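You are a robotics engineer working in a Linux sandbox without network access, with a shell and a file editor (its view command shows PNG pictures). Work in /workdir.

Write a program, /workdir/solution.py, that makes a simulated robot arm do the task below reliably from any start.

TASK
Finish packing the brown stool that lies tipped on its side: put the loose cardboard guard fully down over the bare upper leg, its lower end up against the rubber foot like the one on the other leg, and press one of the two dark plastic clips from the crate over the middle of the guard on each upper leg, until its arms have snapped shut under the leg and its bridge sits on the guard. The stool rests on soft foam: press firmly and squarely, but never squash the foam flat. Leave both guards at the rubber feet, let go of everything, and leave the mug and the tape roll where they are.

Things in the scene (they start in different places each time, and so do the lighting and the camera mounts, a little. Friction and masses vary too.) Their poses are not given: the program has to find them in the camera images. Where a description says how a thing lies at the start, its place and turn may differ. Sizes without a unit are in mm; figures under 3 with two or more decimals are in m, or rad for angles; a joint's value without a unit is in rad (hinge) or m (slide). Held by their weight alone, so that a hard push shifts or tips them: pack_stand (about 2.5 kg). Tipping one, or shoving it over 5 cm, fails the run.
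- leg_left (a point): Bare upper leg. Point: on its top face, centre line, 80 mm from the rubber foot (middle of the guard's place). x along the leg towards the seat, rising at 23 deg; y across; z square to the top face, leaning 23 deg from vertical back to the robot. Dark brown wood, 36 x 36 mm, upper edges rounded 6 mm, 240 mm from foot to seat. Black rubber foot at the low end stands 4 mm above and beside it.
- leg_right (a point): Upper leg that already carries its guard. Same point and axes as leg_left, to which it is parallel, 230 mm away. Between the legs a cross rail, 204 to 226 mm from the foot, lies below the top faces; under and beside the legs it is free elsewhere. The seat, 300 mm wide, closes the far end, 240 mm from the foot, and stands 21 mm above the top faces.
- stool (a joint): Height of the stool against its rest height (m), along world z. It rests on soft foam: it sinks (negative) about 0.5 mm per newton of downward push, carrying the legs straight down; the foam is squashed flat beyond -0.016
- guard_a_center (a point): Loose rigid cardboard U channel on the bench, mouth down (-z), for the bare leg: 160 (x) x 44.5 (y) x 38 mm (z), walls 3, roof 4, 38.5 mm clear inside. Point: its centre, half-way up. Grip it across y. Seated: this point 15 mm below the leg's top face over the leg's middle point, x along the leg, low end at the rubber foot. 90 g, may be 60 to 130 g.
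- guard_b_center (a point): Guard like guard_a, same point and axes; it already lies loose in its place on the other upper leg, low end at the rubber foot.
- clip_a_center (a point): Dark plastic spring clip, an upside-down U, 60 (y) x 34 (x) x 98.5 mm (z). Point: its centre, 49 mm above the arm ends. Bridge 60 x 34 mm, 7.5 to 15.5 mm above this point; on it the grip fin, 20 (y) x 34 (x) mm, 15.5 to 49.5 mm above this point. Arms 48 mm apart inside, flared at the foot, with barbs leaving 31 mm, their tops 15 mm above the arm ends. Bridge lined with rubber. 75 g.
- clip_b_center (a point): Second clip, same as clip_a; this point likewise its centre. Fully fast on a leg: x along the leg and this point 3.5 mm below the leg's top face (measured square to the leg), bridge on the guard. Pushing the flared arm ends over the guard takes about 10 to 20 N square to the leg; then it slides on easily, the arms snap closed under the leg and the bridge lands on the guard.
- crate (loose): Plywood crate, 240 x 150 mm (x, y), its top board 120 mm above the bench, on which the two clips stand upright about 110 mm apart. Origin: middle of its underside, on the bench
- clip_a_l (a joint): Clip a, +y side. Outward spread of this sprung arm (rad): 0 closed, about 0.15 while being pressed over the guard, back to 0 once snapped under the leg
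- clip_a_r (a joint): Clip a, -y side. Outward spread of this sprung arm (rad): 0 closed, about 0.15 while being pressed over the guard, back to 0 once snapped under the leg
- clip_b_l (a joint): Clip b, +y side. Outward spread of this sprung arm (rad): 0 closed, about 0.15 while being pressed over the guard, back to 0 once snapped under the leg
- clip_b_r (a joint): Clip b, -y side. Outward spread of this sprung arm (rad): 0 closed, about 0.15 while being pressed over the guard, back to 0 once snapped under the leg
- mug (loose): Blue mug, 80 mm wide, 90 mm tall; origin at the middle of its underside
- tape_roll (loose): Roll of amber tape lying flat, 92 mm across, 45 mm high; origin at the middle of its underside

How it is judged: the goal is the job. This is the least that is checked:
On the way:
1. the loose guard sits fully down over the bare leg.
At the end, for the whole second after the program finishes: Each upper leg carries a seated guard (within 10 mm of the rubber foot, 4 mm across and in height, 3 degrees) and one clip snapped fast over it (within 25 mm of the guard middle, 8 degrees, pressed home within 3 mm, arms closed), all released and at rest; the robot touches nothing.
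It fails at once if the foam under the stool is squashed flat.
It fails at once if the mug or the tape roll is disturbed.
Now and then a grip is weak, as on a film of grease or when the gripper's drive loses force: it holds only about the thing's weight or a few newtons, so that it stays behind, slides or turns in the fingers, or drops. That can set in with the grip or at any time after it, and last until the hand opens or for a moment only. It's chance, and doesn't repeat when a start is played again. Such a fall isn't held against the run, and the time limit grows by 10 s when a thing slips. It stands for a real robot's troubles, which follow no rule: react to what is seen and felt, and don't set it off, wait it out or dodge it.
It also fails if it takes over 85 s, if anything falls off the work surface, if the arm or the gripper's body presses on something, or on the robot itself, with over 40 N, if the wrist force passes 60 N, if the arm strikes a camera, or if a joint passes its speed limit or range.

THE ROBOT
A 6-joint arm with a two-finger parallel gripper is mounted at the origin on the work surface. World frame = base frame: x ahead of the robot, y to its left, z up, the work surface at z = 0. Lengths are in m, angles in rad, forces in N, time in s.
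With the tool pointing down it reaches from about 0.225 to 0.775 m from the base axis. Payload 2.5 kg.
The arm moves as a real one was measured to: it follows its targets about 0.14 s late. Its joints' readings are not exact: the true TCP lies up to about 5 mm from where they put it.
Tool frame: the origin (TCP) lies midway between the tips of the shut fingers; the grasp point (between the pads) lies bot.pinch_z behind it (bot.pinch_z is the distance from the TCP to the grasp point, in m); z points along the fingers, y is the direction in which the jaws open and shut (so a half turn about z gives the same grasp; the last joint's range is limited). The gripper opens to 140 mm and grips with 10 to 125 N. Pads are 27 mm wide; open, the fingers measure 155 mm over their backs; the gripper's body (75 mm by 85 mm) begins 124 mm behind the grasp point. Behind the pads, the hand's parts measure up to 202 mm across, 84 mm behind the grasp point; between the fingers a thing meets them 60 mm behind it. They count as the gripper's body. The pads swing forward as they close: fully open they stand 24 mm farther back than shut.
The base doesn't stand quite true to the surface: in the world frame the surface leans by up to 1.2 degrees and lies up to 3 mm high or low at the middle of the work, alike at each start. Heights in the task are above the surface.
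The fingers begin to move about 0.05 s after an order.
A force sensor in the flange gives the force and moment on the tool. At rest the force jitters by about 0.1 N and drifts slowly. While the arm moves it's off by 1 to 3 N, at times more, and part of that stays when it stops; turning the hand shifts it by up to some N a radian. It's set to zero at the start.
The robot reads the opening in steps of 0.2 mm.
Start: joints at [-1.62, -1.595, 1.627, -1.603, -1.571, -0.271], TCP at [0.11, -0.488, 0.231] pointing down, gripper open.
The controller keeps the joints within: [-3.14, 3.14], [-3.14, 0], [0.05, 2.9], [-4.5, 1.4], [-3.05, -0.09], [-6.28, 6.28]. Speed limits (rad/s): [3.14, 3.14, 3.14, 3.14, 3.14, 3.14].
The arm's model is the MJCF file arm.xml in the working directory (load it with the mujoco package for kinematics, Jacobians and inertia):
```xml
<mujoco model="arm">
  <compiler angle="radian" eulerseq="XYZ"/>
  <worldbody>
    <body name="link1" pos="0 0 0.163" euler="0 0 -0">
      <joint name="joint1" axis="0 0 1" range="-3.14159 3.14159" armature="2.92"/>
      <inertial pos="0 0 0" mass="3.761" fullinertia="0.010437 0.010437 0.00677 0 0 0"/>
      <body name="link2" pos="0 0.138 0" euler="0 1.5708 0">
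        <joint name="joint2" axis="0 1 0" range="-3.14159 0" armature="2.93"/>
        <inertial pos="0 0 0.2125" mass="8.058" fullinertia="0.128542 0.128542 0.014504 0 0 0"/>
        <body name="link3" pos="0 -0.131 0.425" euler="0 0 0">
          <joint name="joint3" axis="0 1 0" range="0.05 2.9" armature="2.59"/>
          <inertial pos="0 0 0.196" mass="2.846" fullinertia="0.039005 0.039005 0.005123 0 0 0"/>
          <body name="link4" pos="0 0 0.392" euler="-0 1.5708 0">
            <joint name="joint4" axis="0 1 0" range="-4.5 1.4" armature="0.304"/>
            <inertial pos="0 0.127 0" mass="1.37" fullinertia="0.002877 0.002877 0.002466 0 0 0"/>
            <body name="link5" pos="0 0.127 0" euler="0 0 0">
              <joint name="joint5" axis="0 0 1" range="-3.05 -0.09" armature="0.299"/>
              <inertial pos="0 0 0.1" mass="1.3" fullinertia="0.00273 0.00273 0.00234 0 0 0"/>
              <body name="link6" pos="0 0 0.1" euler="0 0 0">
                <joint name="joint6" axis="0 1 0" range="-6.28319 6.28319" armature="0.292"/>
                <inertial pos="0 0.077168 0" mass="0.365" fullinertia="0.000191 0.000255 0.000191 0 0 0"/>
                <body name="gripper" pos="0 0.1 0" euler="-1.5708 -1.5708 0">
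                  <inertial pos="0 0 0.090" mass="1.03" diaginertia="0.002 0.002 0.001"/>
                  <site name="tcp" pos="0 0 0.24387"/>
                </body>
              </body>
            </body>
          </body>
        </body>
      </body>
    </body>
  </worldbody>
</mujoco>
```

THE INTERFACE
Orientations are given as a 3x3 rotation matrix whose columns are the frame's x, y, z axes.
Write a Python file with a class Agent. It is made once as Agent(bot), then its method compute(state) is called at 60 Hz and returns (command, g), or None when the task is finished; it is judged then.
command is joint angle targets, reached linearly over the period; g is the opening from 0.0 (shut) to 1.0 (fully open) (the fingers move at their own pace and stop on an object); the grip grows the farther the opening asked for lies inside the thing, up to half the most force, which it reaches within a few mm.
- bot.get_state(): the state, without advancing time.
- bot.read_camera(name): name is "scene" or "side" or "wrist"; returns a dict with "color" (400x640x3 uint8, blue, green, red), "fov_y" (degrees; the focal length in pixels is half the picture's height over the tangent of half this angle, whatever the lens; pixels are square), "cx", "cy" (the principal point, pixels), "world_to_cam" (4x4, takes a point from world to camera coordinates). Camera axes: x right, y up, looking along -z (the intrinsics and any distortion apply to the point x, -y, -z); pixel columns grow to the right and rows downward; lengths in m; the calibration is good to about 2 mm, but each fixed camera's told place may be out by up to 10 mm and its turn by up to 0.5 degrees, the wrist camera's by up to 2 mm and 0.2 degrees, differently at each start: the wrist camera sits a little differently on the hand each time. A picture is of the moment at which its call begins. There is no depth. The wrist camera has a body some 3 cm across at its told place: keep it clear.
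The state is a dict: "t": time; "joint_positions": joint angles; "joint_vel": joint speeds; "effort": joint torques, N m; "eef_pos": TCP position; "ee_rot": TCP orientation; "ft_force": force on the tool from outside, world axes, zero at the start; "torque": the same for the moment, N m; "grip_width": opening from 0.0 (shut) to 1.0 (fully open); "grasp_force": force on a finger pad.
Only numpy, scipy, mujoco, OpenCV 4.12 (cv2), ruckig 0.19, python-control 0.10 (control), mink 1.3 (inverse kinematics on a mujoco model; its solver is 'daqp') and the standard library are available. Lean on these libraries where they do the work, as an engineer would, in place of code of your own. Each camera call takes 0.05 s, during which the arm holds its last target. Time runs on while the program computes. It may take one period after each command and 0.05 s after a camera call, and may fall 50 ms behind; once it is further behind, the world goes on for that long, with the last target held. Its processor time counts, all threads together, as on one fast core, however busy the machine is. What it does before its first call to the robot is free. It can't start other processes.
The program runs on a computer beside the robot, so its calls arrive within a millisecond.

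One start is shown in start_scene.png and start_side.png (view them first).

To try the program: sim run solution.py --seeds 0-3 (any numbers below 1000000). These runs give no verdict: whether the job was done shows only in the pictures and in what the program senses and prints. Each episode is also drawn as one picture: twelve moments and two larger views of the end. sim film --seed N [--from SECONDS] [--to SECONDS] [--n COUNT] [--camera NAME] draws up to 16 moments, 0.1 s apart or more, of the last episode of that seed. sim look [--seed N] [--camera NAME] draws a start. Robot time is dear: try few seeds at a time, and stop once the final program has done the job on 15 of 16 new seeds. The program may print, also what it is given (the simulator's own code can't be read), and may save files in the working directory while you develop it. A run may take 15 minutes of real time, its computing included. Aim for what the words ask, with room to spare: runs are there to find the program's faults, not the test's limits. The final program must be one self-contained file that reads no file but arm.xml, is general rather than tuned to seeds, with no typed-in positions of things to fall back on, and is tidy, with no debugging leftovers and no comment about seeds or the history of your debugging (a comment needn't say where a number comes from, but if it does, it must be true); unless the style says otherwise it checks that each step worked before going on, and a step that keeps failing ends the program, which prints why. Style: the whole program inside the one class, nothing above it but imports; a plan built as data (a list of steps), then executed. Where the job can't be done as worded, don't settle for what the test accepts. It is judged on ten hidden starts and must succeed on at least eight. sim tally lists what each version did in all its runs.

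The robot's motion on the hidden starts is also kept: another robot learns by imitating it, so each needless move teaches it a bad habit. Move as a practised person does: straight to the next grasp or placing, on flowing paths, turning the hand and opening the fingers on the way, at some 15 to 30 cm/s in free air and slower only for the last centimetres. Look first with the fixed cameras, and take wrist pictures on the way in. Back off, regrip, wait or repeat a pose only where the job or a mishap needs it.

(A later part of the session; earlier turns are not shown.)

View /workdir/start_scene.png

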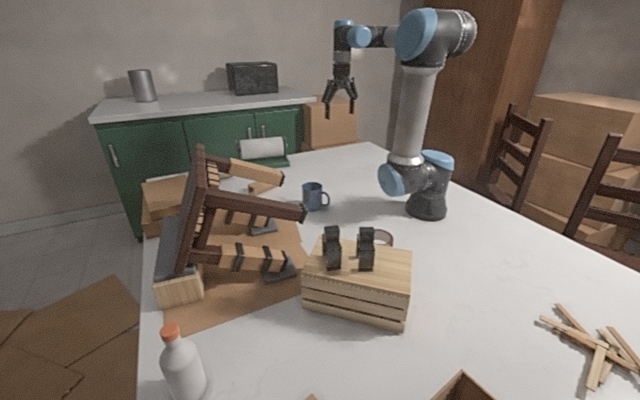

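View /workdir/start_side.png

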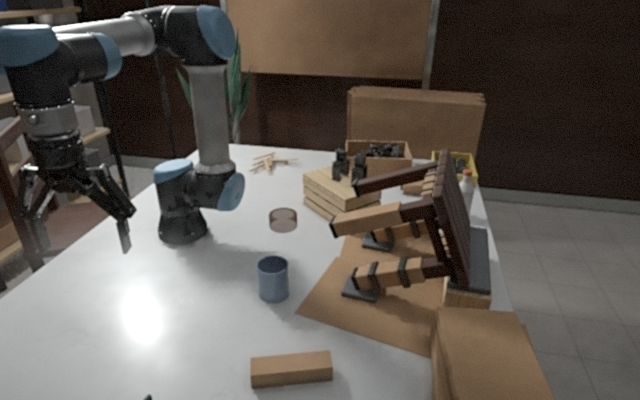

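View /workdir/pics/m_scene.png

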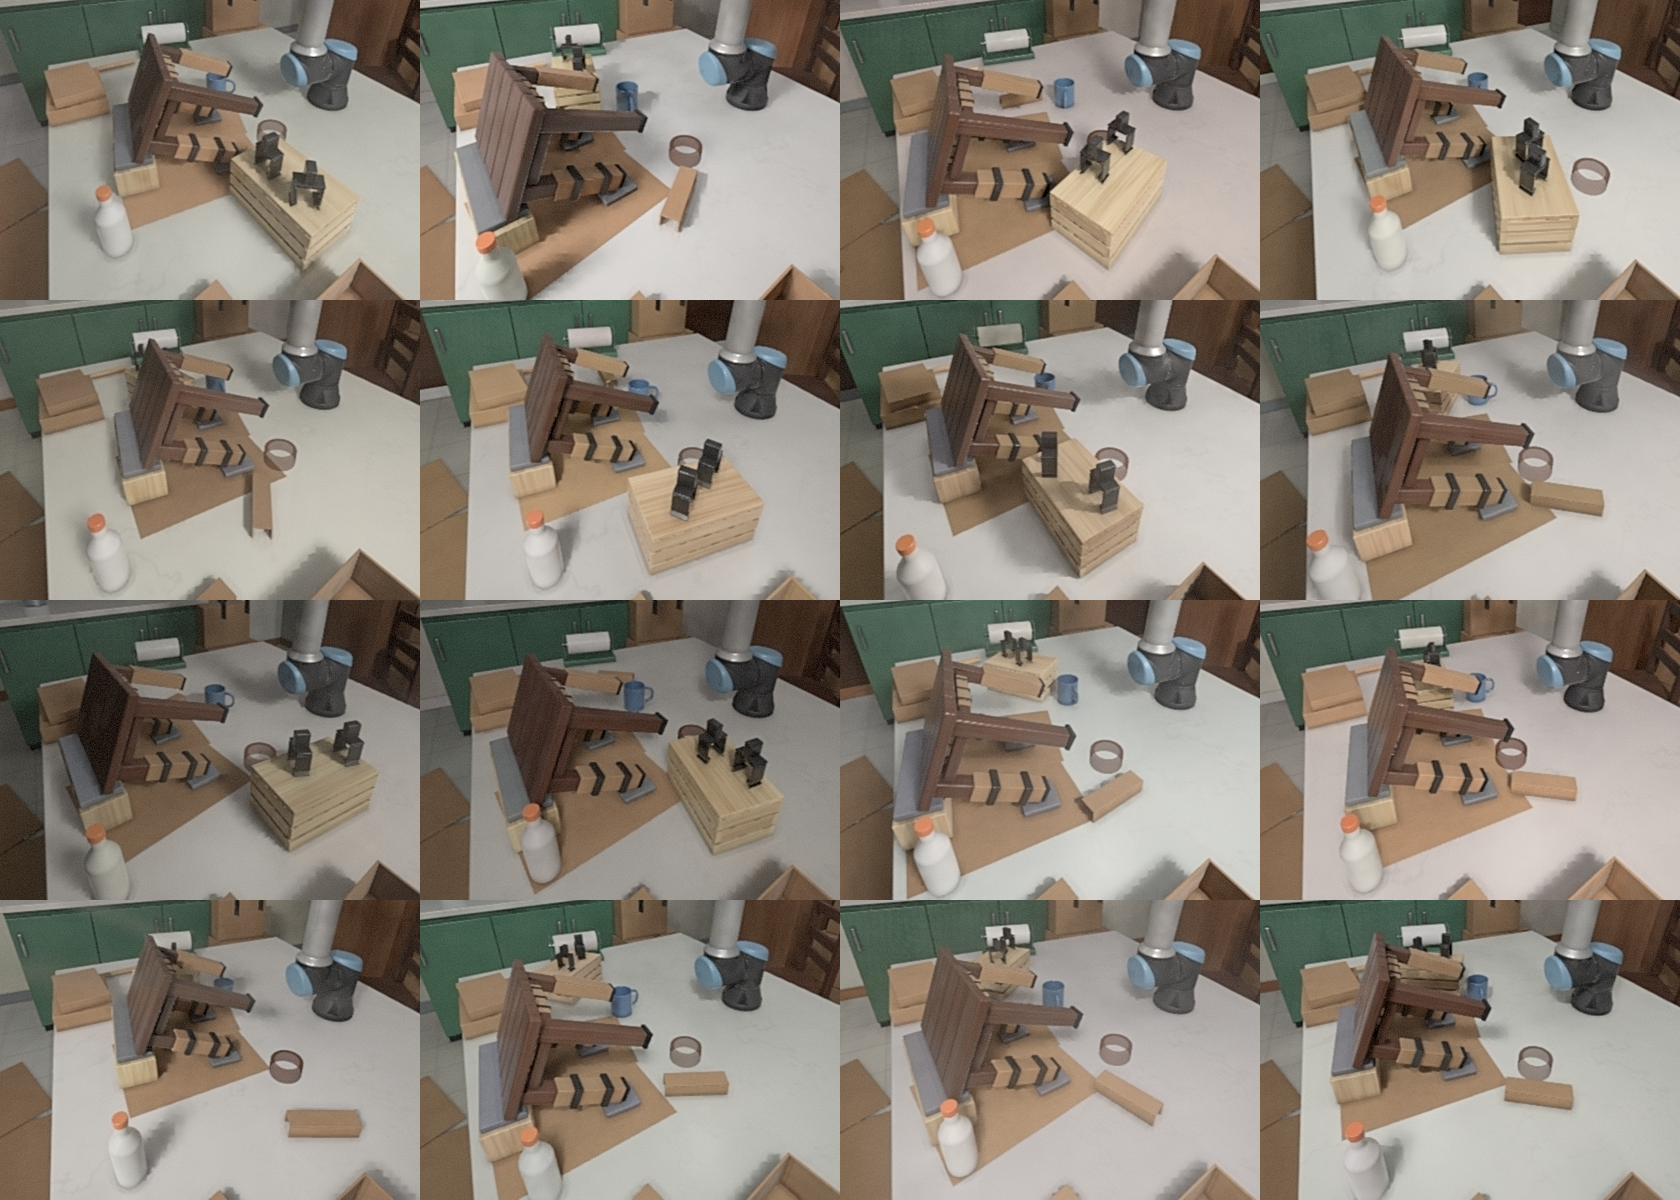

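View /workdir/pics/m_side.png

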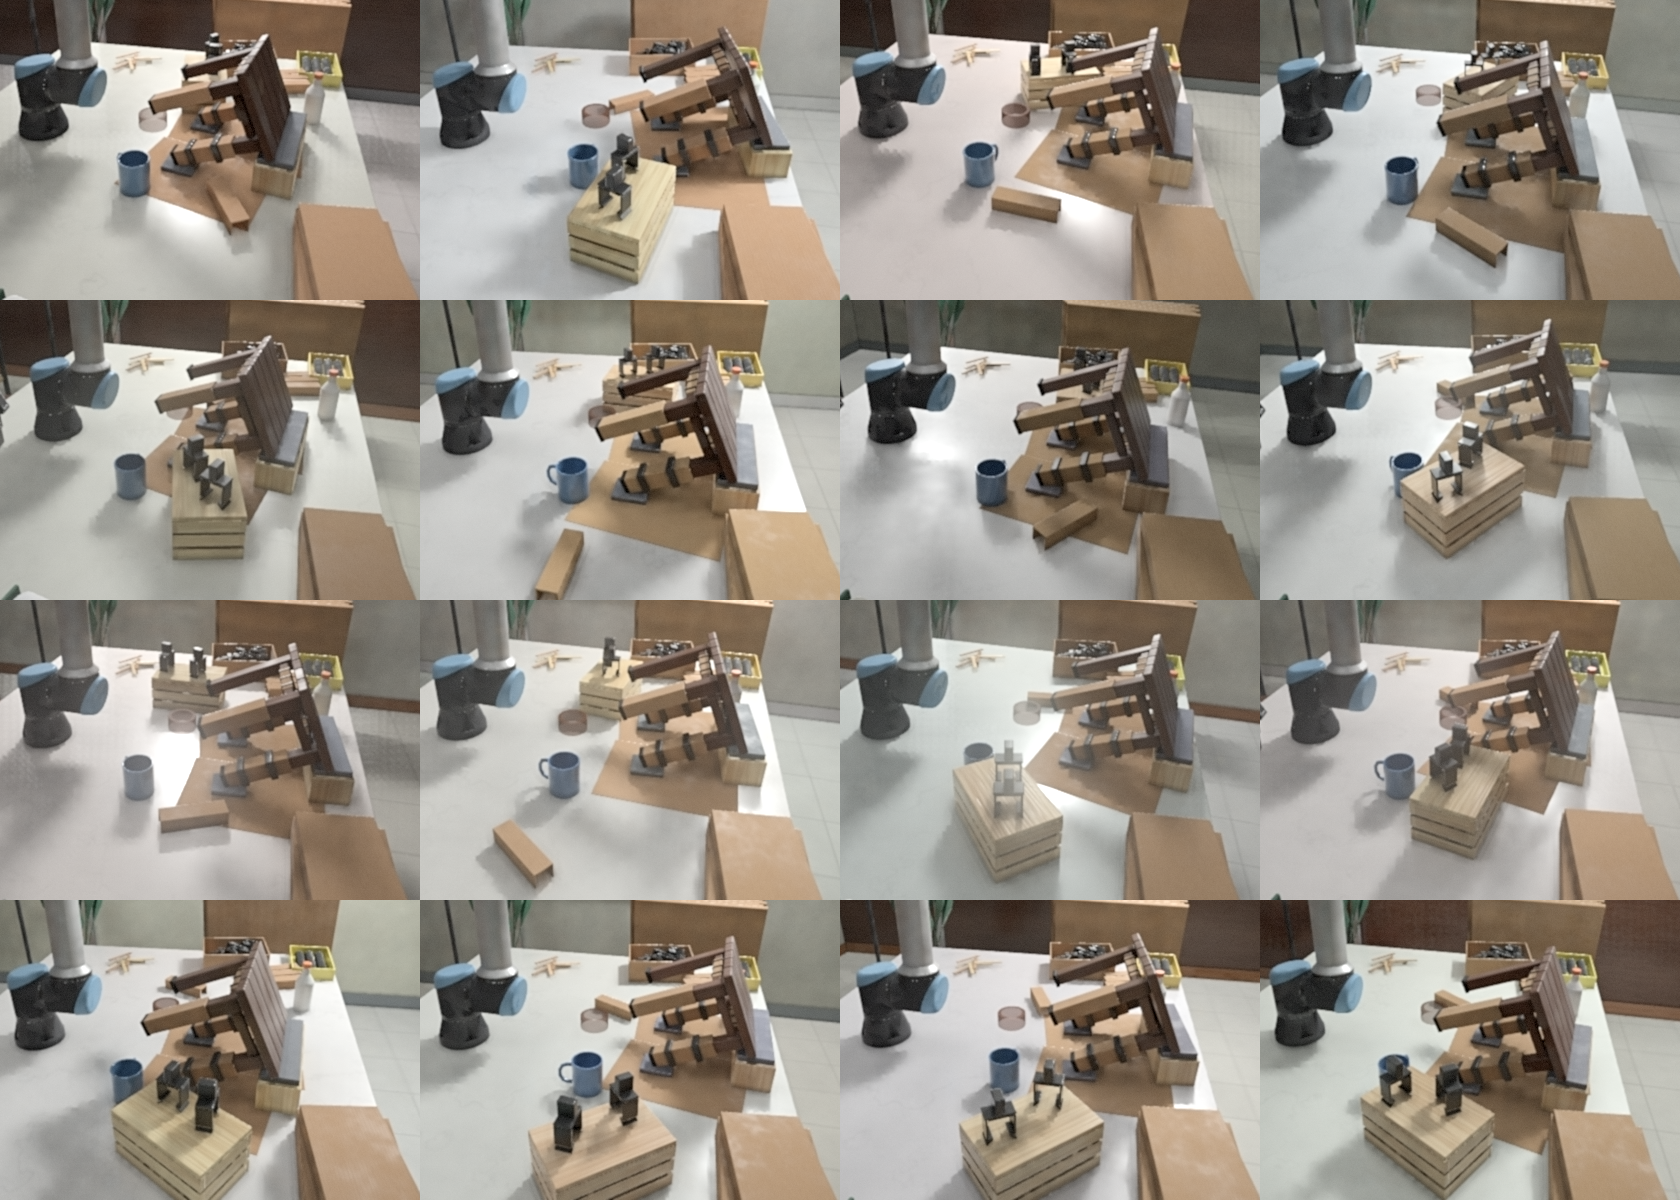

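```bash
cd /workdir; cat > dev/lib.py <<'E'
import numpy as np, pickle, cv2
np.set_printoptions(precision=4,suppress=True,linewidth=160)
def load(n): return pickle.load(open(f'/workdir/data/{n}.pkl','rb'))
def foc(c): return 200/np.tan(np.radians(c['fov_y'])/2)
def proj(c,P):
    T=np.array(c['world_to_cam']);p=np.atleast_2d(P)@T[:3,:3].T+T[:3,3];f=foc(c)
    return np.c_[c['cx']+f*p[:,0]/-p[:,2],c['cy']+f*p[:,1]/p[:,2]]
def ray(c,uv):
    T=np.linalg.inv(c['world_to_cam']);f=foc(c)
    d=T[:3,:3]@np.array([(uv[0]-c['cx'])/f,-(uv[1]-c['cy'])/f,-1]);return T[:3,3],d/np.linalg.norm(d)
def onz(c,uv,z):
    o,d=ray(c,uv);return o+d*(z-o[2])/d[2]
def tri(*obs):
    A=0;b=0
    for c,uv in obs:
        o,d=ray(c,uv);M=np.eye(3)-np.outer(d,d);A=A+M;b=b+M@o
    return np.linalg.solve(A,b)
def zoom(img,x0,y0,x1,y1,k=4,gamma=1):
    im=cv2.resize(img[y0:y1,x0:x1],None,fx=k,fy=k,interpolation=cv2.INTER_CUBIC)
    return (255*(im/255.)**gamma).astype(np.uint8)
E
cd dev; python - <<'E'
from lib import *
d=load('start2');a,b=d['scene'],d['side']
print('footL',tri((a,(331,222)),(b,(361,164))))
print('footR',tri((a,(300,171)),(b,(327,199))))
print('seat top L',tri((a,(212,182)),(b,(443,128))))
for s,uv in((0,(358,308)),(2,(316,298)),(3,(342,332)),(5,(271,360)),(6,(355,322)),(8,(324,310)),(9,(233,347))): print(s,onz(load(f'start{s}')['side'],uv,.038))
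for s,uv in((1,(360,295)),(4,(362,300)),(7,(408,293)),(10,(372,290)),(12,(424,318)),(14,(390,290))): print(s,onz(load(f'start{s}')['scene'],uv,.038))
print('crate',onz(a,(369,277),.12),onz(load('start1')['side'],(333,300),.12),onz(load('start13')['side'],(312,332),.12))
cv2.imwrite('../pics/z.png',np.vstack([zoom(a['color'],150,140,450,330,5,.7),zoom(b['color'],240,120,540,310,5,.7)]))
E
```

View /workdir/pics/z.png

```text
footL [0.5521 0.1897 0.1892]
footR [ 0.503  -0.0781  0.1931]
seat top L [0.7758 0.1337 0.3329]
0 [ 0.6085 -0.2933  0.038 ]
2 [ 0.5221 -0.2781  0.038 ]
3 [ 0.5707 -0.3584  0.038 ]
5 [ 0.4319 -0.4449  0.038 ]
6 [ 0.6019 -0.3081  0.038 ]
8 [ 0.5344 -0.299   0.038 ]
9 [ 0.3919 -0.448   0.038 ]
1 [0.4975 0.2863 0.038 ]
4 [0.4901 0.3102 0.038 ]
7 [0.3957 0.3132 0.038 ]
10 [0.4752 0.2961 0.038 ]
12 [0.3899 0.3817 0.038 ]
14 [0.4334 0.3017 0.038 ]
crate [0.5145 0.314  0.12  ] [ 0.5602 -0.3725  0.12  ] [ 0.5277 -0.4394  0.12  ]
```

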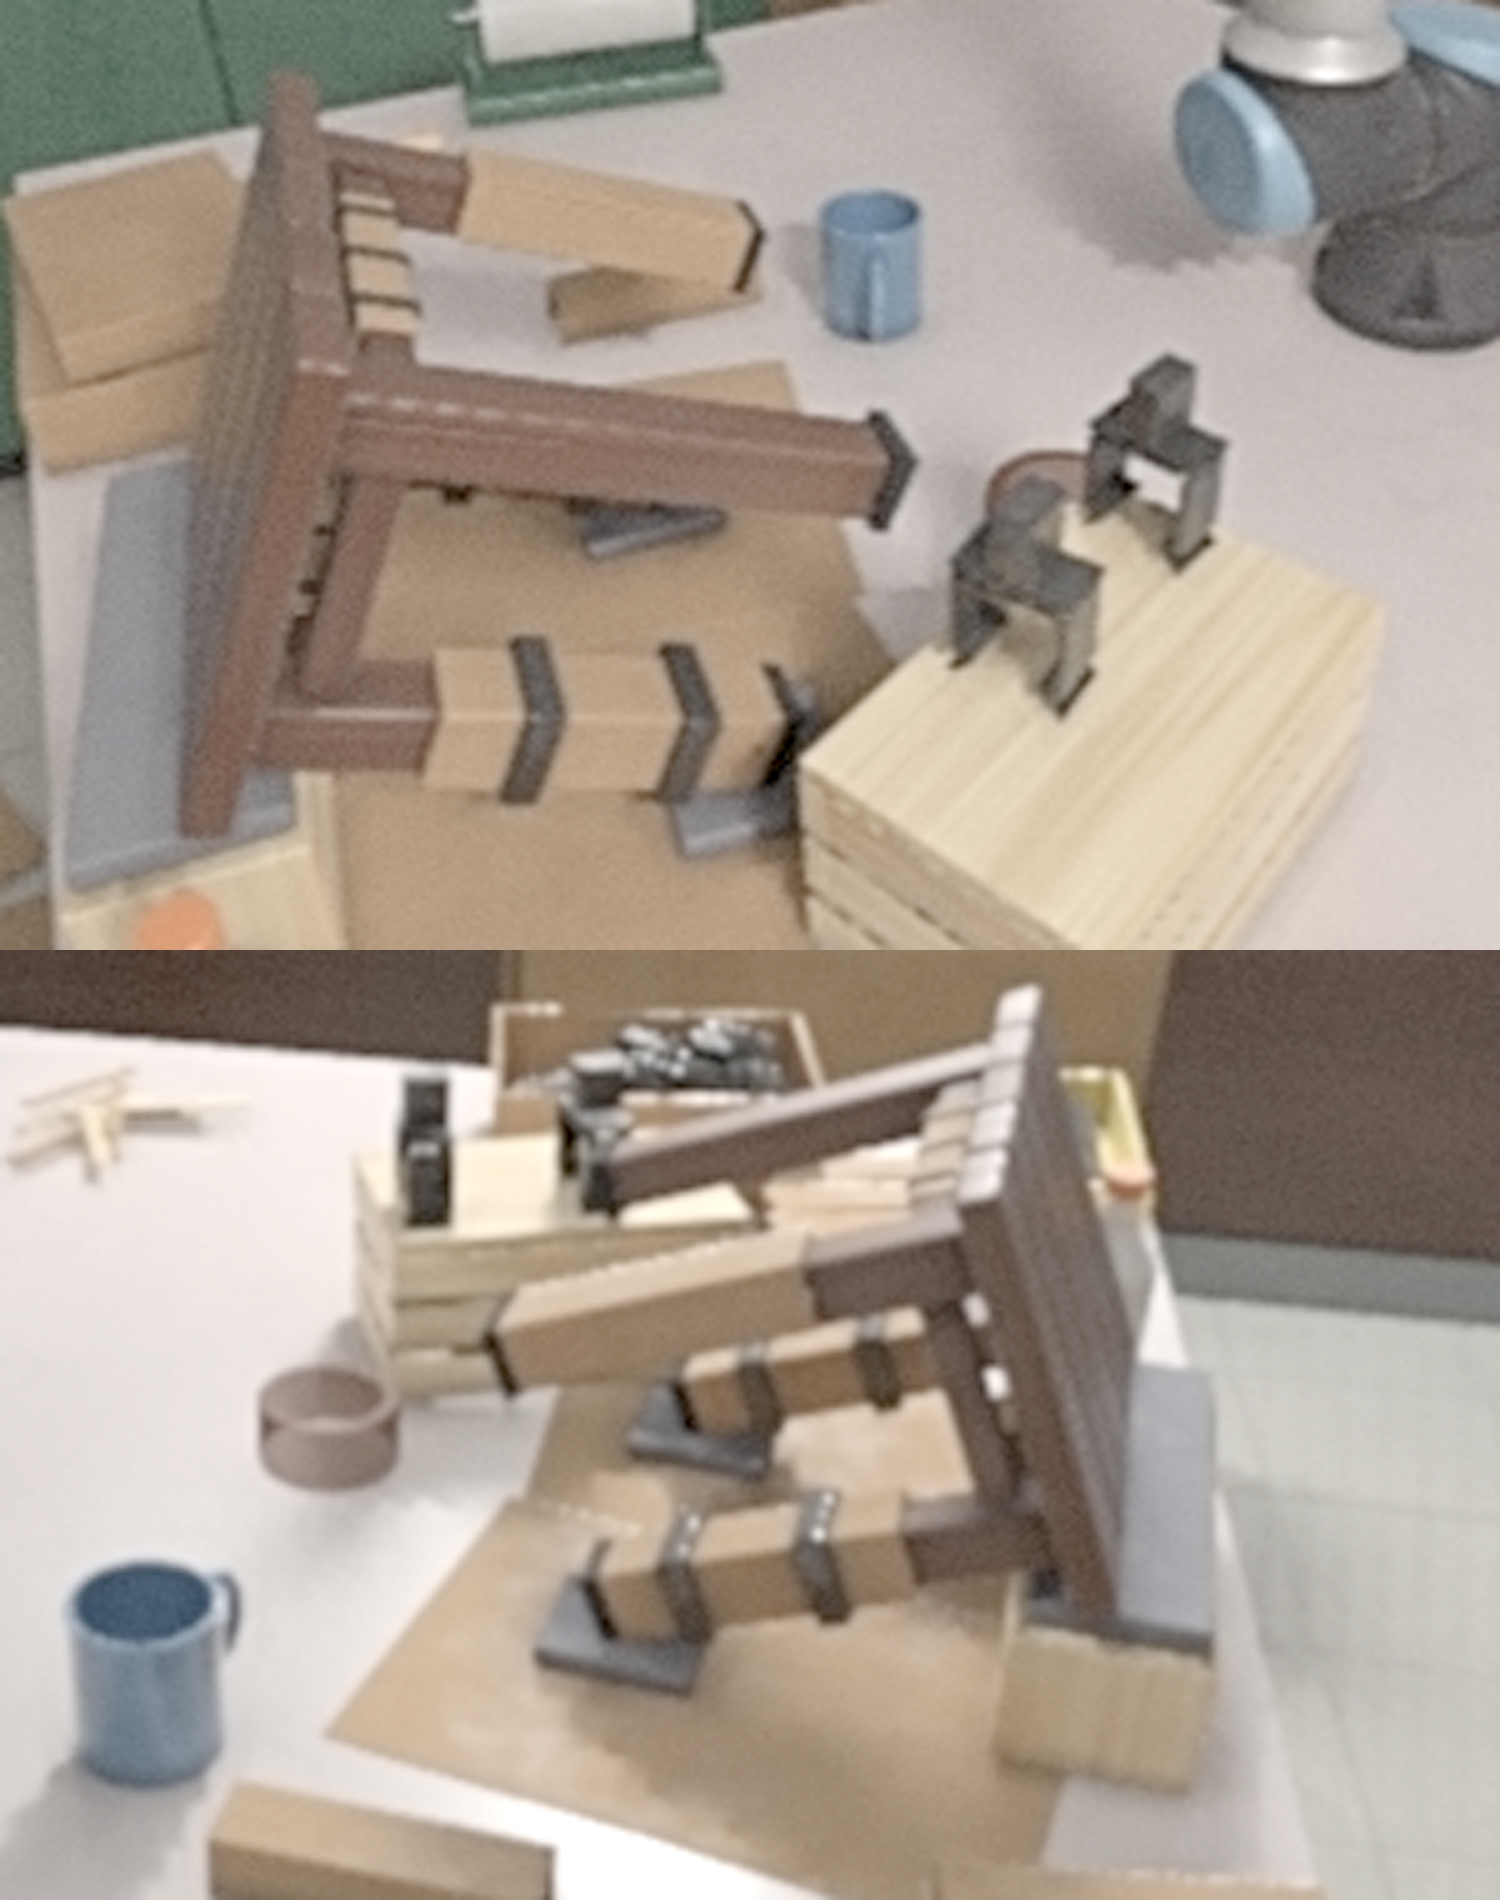

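```bash
cd /workdir; cat > dev/survey.py <<'E'
import numpy as np, pickle, mujoco
from scipy.spatial.transform import Rotation as Ro
class Agent:
    def __init__(s,bot):
        s.m=mujoco.MjModel.from_xml_path('arm.xml');s.d=mujoco.MjData(s.m)
        s.bot=bot;s.gen=s.run();s.g=1.;s.pics=[];s.log=[]
    def rot(s,p): return Ro.from_euler('ZYX',[p[3],-p[4],np.pi]).as_matrix()
    def ik(s,p):
        R=s.rot(p);J=np.zeros((6,6))
        for i in range(3):
            s.d.qpos[:]=s.q;mujoco.mj_kinematics(s.m,s.d);mujoco.mj_comPos(s.m,s.d);mujoco.mj_jacSite(s.m,s.d,J[:3],J[3:],0)
            e=np.r_[p[:3]-s.d.site_xpos[0],Ro.from_matrix(R@s.d.site_xmat[0].reshape(3,3).T).as_rotvec()]
            s.q=s.q+np.linalg.solve(J,e)
    def go(s,p,T,mid=False):
        p=np.array(p,float);p[3:]=np.radians(p[3:]);a=s.p.copy();n=int(T*60)
        for i in range(1,n+1):
            u=i/n;s.p=a+(p-a)*u**3*(10-15*u+6*u*u)
            if mid and i==n//2: s.snap()
            yield
        for i in range(25): yield
        s.snap()
    def snap(s):
        st=s.bot.get_state();c=s.bot.read_camera('wrist');c['state']=st;s.pics.append(c)
    def run(s):
        s.snap()
        yield from s.go([.42,-.36,.2,-40,0],1.8)
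        yield from s.go([.5,-.28,.13,0,0],1.2,True)
        yield from s.go([.46,-.22,.34,-10,10],1.3)
        yield from s.go([.52,-.08,.36,-12,23],1.2)
        yield from s.go([.54,.04,.36,-12,23],1.0,True)
        s.g=.32
        yield from s.go([.58,.15,.33,-12,23],1.0)
        s.g=.143
        yield from s.go([.48,.05,.40,-12,0],1.2)
        s.g=0
        yield from s.go([.44,.26,.36,10,0],1.3)
        s.g=.4
        yield from s.go([.48,.31,.29,20,0],1.0)
        yield from s.go([.52,.30,.29,100,0],1.3)
        yield from s.go([.52,.33,.29,-70,0],2.3)
        pickle.dump(dict(pics=s.pics,log=s.log),open('data/survey.pkl','wb'))
    def compute(s,st):
        s.st=st
        if not hasattr(s,'q'):
            s.q=st['joint_positions'].copy();R=st['ee_rot'];s.p=np.r_[st['eef_pos'],np.arctan2(R[1,0],R[0,0]),0]
        try: next(s.gen)
        except StopIteration: return None
        s.ik(s.p);s.log.append((st,s.p.copy(),s.q.copy(),s.g))
        return s.q,s.g
E
sim run dev/survey.py --seeds 2; cd dev; python - <<'E'
from lib import *
P=load('survey')['pics'];print(len(P))
I=[p['color'] for p in P[1:13]]
cv2.imwrite('../pics/z.png',np.vstack([np.hstack(I[r*3:r*3+3]) for r in range(4)]))
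for p in P:
    T=np.eye(4);T[:3,:3]=p['state']['ee_rot'];T[:3,3]=p['state']['eef_pos']
    M=np.linalg.inv(p['world_to_cam']@T);print(M[:3,3],M[:3,2])
E
```

View /workdir/pics/z.png

```text
seed 2: ran (21.18 s)
  peaks (forces smoothed over 0.04 s; joint_speed as a share of its limit): {'wrist_N': 1.32, 'joint_speed': 0.77}
seed 2 drawn, picture: /workdir/pics/film_19_2.png
1 run
14
[ 0.0744  0.0044 -0.2242] [ 0.2231  0.0001 -0.9748]
[ 0.0744  0.0043 -0.2241] [ 0.2231  0.0001 -0.9748]
[ 0.0744  0.0043 -0.2242] [ 0.223   0.     -0.9748]
[ 0.0744  0.0043 -0.2242] [ 0.2231  0.0001 -0.9748]
[ 0.0744  0.0043 -0.2242] [ 0.2231  0.0001 -0.9748]
[ 0.0744  0.0043 -0.2242] [ 0.2231  0.0001 -0.9748]
[ 0.0744  0.0043 -0.2241] [ 0.2231  0.     -0.9748]
[ 0.0744  0.0043 -0.2241] [ 0.2231  0.0001 -0.9748]
[ 0.0744  0.0043 -0.2242] [ 0.2231  0.0001 -0.9748]
[ 0.0744  0.0044 -0.2241] [ 0.2231  0.0001 -0.9748]
[ 0.0744  0.0043 -0.2241] [ 0.2231  0.0001 -0.9748]
[ 0.0744  0.0044 -0.2242] [ 0.2231  0.0001 -0.9748]
[ 0.0743  0.0044 -0.2241] [ 0.2231  0.0001 -0.9748]
[ 0.0744  0.0043 -0.2242] [ 0.2231  0.0001 -0.9748]
```

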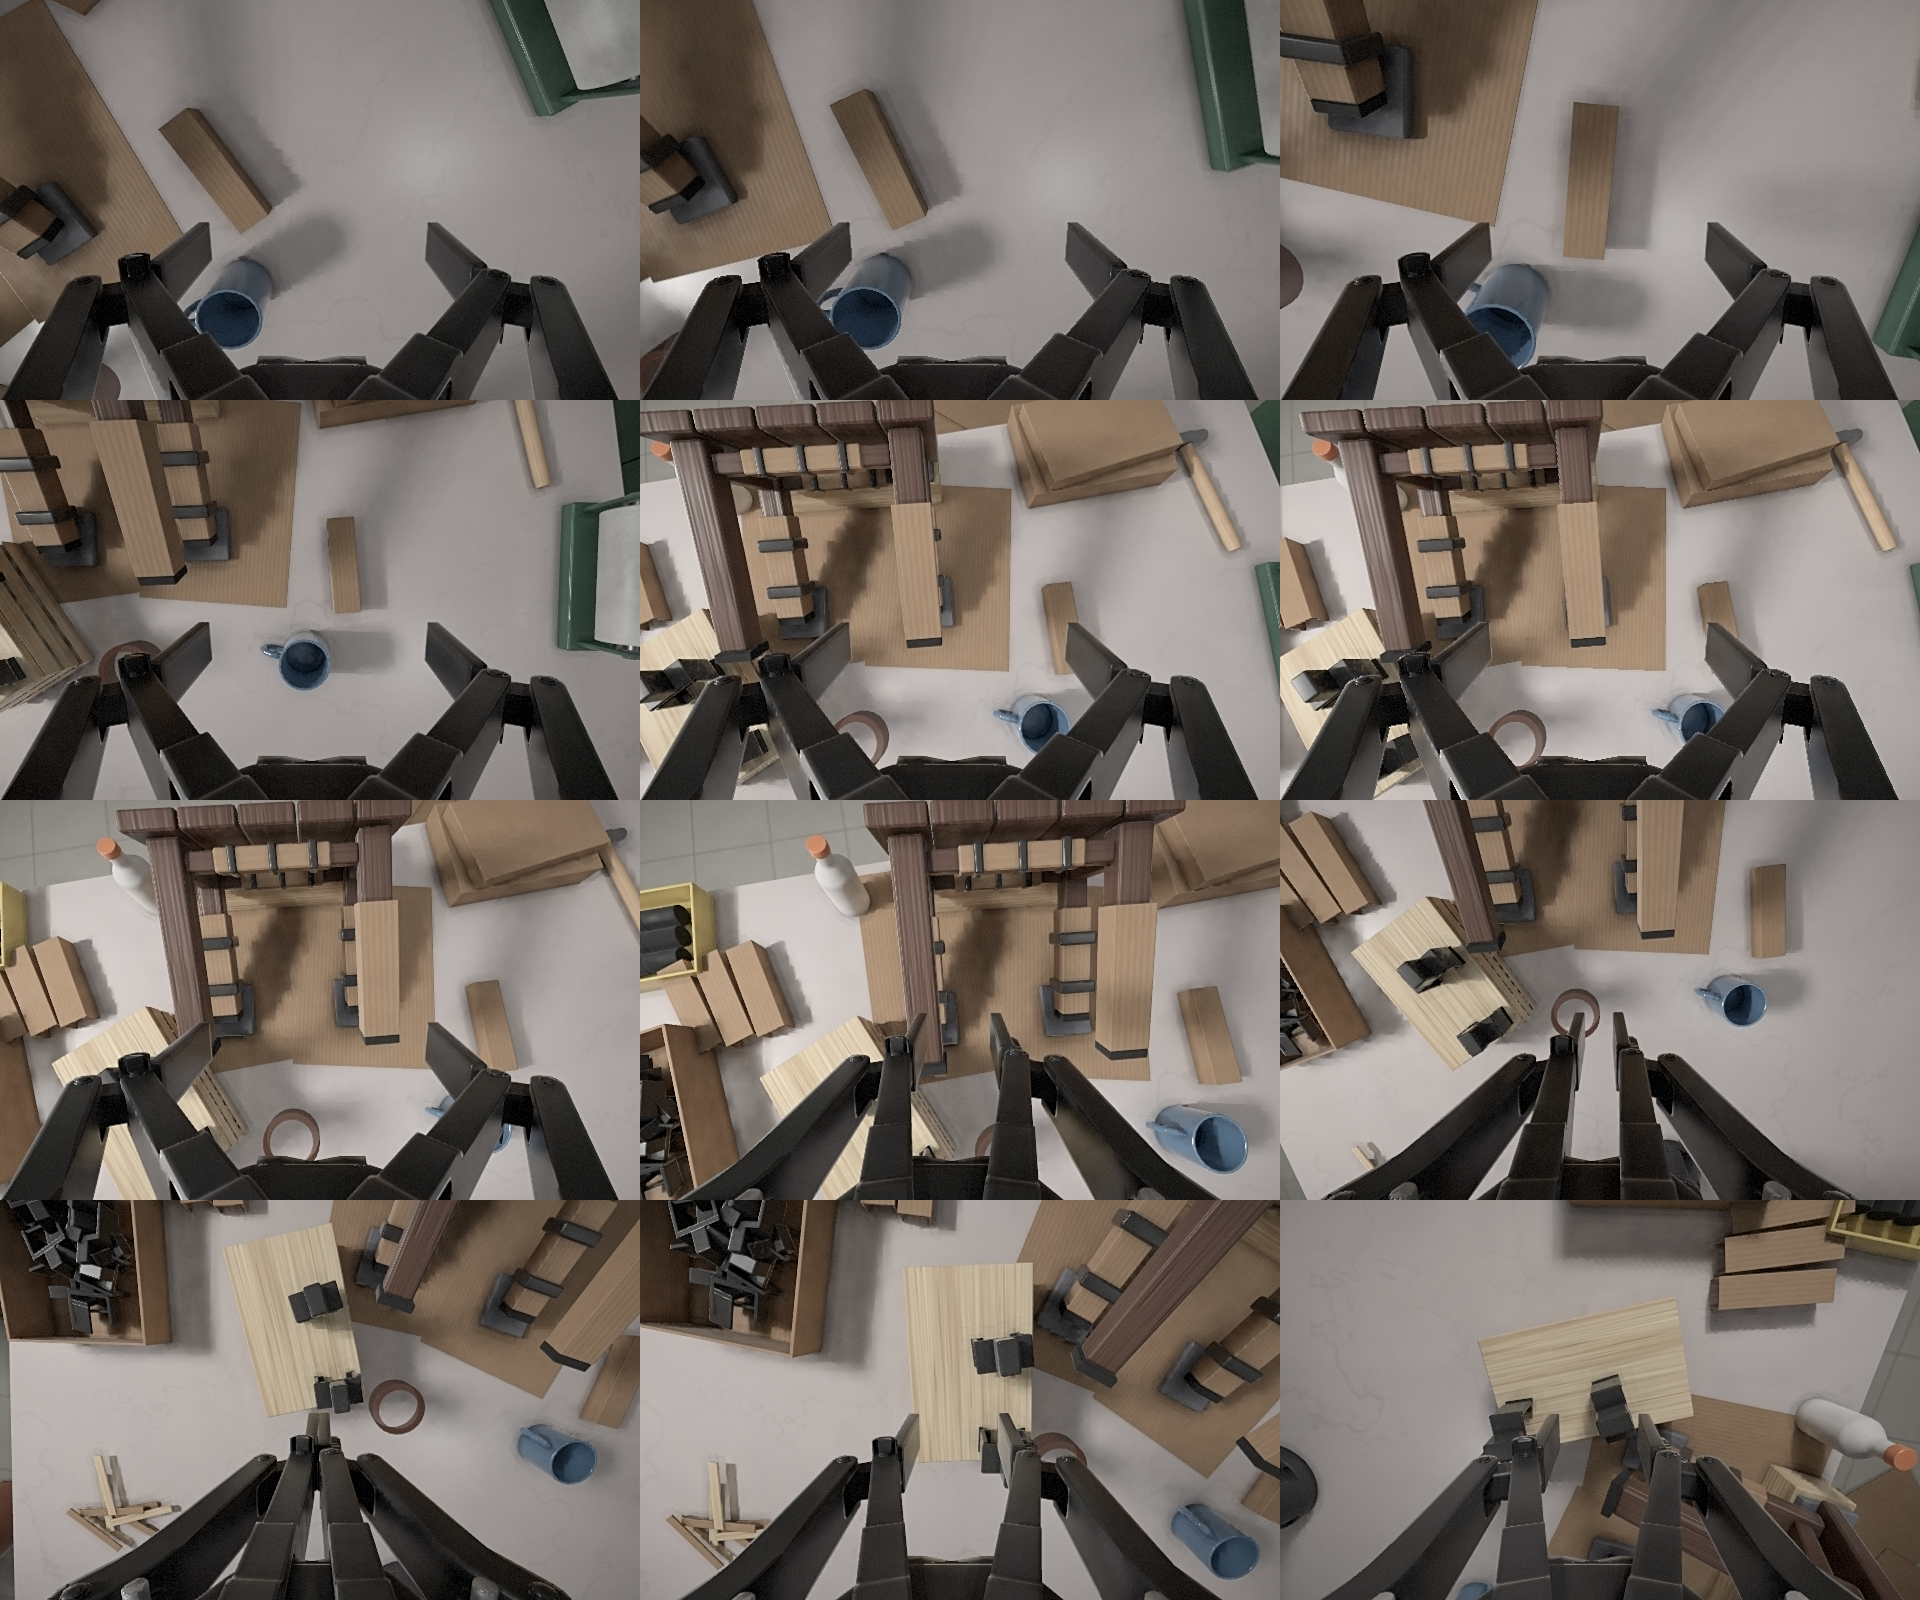

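```bash
cd /workdir/dev; cat > vis.py <<'E'
import itertools
import cv2, numpy as np
from scipy.spatial.transform import Rotation
from types import SimpleNamespace
class V:
    @staticmethod
    def frame(x=0,y=0,z=0,yaw=0,pitch=0,roll=0):
        T=np.eye(4);T[:3,:3]=Rotation.from_euler('ZYX',[yaw,-pitch,roll]).as_matrix();T[:3,3]=x,y,z;return T
    @staticmethod
    def apply(T,p): return p@T[:3,:3].T+T[:3,3]
    @staticmethod
    def shape(boxes,step,rounded=()):
        b=np.array(list(boxes)+list(rounded),float).reshape(-1,3,2)/1000
        pts,axes,sides,soft=[],[],[],[]
        for k,box in enumerate(b):
            for a,i,j in itertools.product(range(3),(0,1),(0,1)):
                u,v=(a+1)%3,(a+2)%3
                n=int(round(np.ptp(box[a])*1000/step))
                for t in (np.arange(n)+.5)/max(n,1):
                    p,s=np.zeros((2,3));p[[a,u,v]]=box[a,0]+t*np.ptp(box[a]),box[u,i],box[v,j];s[[u,v]]=2*i-1,2*j-1
                    pts.append(p);axes.append(np.eye(3)[a]);sides.append(s);soft.append(k>=len(boxes))
        return SimpleNamespace(boxes=b,points=np.array(pts),along=np.array(axes),sides=np.array(sides),rounded=np.array(soft))
    def view(s,c):
        T=np.diag([1.,-1,-1,1])@np.array(c['world_to_cam'])
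        img=np.sqrt(c['color'].astype(np.float32)+6)
        return SimpleNamespace(T=T,eye=np.linalg.inv(T)[:3,3],f=200/np.tan(np.radians(c['fov_y'])/2),c=np.array([c['cx'],c['cy']]),color=c['color'],img=cv2.GaussianBlur(img,(0,0),.7),free=np.ones((400,640),np.uint8))
    def project(s,v,P):
        p=s.apply(v.T,P);return v.c+v.f*p[...,:2]/np.maximum(p[...,2:],.01)
    def edges(s,v,sh,T):
        eye=s.apply(np.linalg.inv(T),v.eye);d=eye-sh.points
        facing=(d*sh.sides>0).sum(1)
        k=np.flatnonzero((facing==1)|((facing==2)&~sh.rounded))
        b=sh.boxes+[2e-4,-2e-4]
        t=(b[None]-sh.points[k,None,:,None])/(d[k,None,:,None]+1e-12)
        near=np.minimum(t[...,0],t[...,1]).max(2);far=np.maximum(t[...,0],t[...,1]).min(2)
        k=k[~((near<far)&(far>0)).any(1)]
        return sh.points[k],sh.along[k]
    def fit(s,views,sh,T,sigma,radii=(8,5,3,2)):
        sigma=np.array(sigma,float)+1e-7;moved=np.zeros(6)
        seen=[s.edges(v,sh,T) for v in views]
        for r in radii:
            J,E,W=[],[],[]
            for v,(p,a) in zip(views,seen):
                uv=s.project(v,s.apply(T,p))
                D=np.stack([s.project(v,s.apply(T,p+1e-4*e))-uv for e in np.eye(3)],2)/1e-4
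                t=np.einsum('nij,nj->ni',D,a);n=t[:,::-1]*[1,-1]/(np.linalg.norm(t,axis=1,keepdims=True)+1e-9)
                o=np.arange(-r-2,r+3)
                g=(uv[:,None]+o[:,None]*n[:,None]).astype(np.float32)
                ok=cv2.remap(v.free,g,None,cv2.INTER_NEAREST)[:,2:-2].all(1)
                if not ok.any(): continue
                tt=(n[ok,None,::-1]*[1.5,-1.5]).astype(np.float32)
                prof=sum(cv2.remap(v.img,g[ok]+k*tt,None,cv2.INTER_LINEAR,borderMode=cv2.BORDER_REPLICATE) for k in(-1,0,1))/3
                m=np.linalg.norm(prof[:,2:]-prof[:,:-2],axis=2)
                l,c,h=m[:,:-2],m[:,1:-1],m[:,2:]
                sc=((c>=l)&(c>=h))*c/(c+1)*np.exp(-.5*(o[2:-2]/r)**2)
                i=np.arange(len(sc)),sc.argmax(1)
                E.append(o[2:-2][i[1]]+np.clip(.5*(h[i]-l[i])/(2*c[i]-l[i]-h[i]+1e-6),-.5,.5))
                W.append((sc[i]>0)*c[i]**2/(c[i]**2+.6**2))
                j=np.einsum('ni,nij->nj',n,D)[ok];J.append(np.c_[j,np.cross(p[ok],j)])
            if not J: return T,0,0
            J,E,W=map(np.concatenate,(J,E,W));x=np.zeros(6)
            for k in (.6,.4,.25,.25):
                w=W/(1+((E-J@x)/(k*r))**2)**2*.3
                x=np.linalg.solve(J.T@(J*w[:,None])+np.diag(sigma**-2),J.T@(w*E)-moved/sigma**2)
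            moved+=x;M=np.eye(4);M[:3,:3]=Rotation.from_rotvec(x[3:]).as_matrix();M[:3,3]=x[:3];T=T@M
        return T,np.mean(W*np.exp(-.5*(E-J@x)**2)),len(W)
def draw(s,v,items,k=3,gamma=.7):
    im=cv2.resize(v.color,None,fx=k,fy=k,interpolation=cv2.INTER_CUBIC);im=(255*(im/255.)**gamma).astype(np.uint8)
    for sh,T in items:
        p,a=s.edges(v,sh,T)
        for u in s.project(v,s.apply(T,p)):
            if abs(u).max()<2000: cv2.circle(im,tuple(int(round(x)) for x in (u+.5)*k-.5),1,(0,255,0),-1)
    return im
def par(T): return np.r_[T[:3,3]*1000,Rotation.from_matrix(T[:3,:3]).as_euler('ZYX',degrees=True)].round(2)
E
cat > t1.py <<'E'
from lib import *; from vis import *
s=V();P=load('survey')['pics'];d=load('start2')
B=[(-88,-80,93,137,-40,4),(-88,-80,-137,-93,-40,4),(-80,80,-137.25,-92.75,-34,4)]
R=[(-80,160,97,133,-36,-4),(-80,160,-133,-97,-36,-4),(160,182,-150,150,-260,21)]
sh=s.shape(B,5,R)
print(tri((P[5],(252,102)),(P[7],(359,100))),tri((P[5],(289,102)),(P[7],(398,100))),tri((P[5],(301,237)),(P[7],(399,235))))
c=(tri((P[5],(289,102)),(P[7],(398,100)))+tri((P[5],(301,237)),(P[7],(399,235))))/2
T=s.frame(*c,np.radians(-12),np.radians(23))@s.frame(0,.137,-.004)
vs=[s.view(P[i]) for i in(5,6,7,8)]
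for v in vs: v.free[250:]=0
T,q,n=s.fit(vs,sh,T,[.01]*3+[.05]*3,(10,8,5,3,2));print(par(T),q,n)
for v in vs+[s.view(d['scene']),s.view(d['side'])]:
    T1,q,n=s.fit([v],sh,T,[.01]*3+[.02]*3);print(par(T1),q,n);v.fit=T1
    if v not in []: pass
    last=locals().get('L',[]);L=last+[v]
pickle.dump([v.fit for v in L],open('../data/T2.pkl','wb'))
cv2.imwrite('../pics/z.png',np.vstack([draw(s,L[2],[(sh,L[2].fit)],4)[:1050,300:1900],np.hstack([draw(s,L[4],[(sh,L[4].fit)],4)[550:1400,600:1400],draw(s,L[5],[(sh,L[5].fit)],4)[450:1300,1200:2000]])]))
E
sed -i '/if v not in/d' t1.py; python t1.py
```

View /workdir/pics/z.png

```text
[ 0.6822 -0.0369  0.2512] [ 0.67   -0.078   0.2581] [ 0.5251 -0.0581  0.1906]
[625.89  67.37 217.83 -10.3  -22.    -2.23] 0.3617204890399356 2025
[625.59  66.36 214.53  -9.37 -23.16  -3.04] 0.43953622546405474 558
[625.14  66.39 213.27  -9.4  -23.75  -2.63] 0.42204280647317804 549
[623.35  70.09 218.59  -9.84 -22.75  -2.08] 0.3990600745112217 502
[622.55  68.55 219.06  -9.9  -22.09  -1.77] 0.48536725336359904 409
[621.48  66.38 217.6  -11.49 -21.5    2.45] 0.47327238233934127 600
[626.83  69.53 219.64  -8.2  -21.73  -0.45] 0.4587470378488478 622
```

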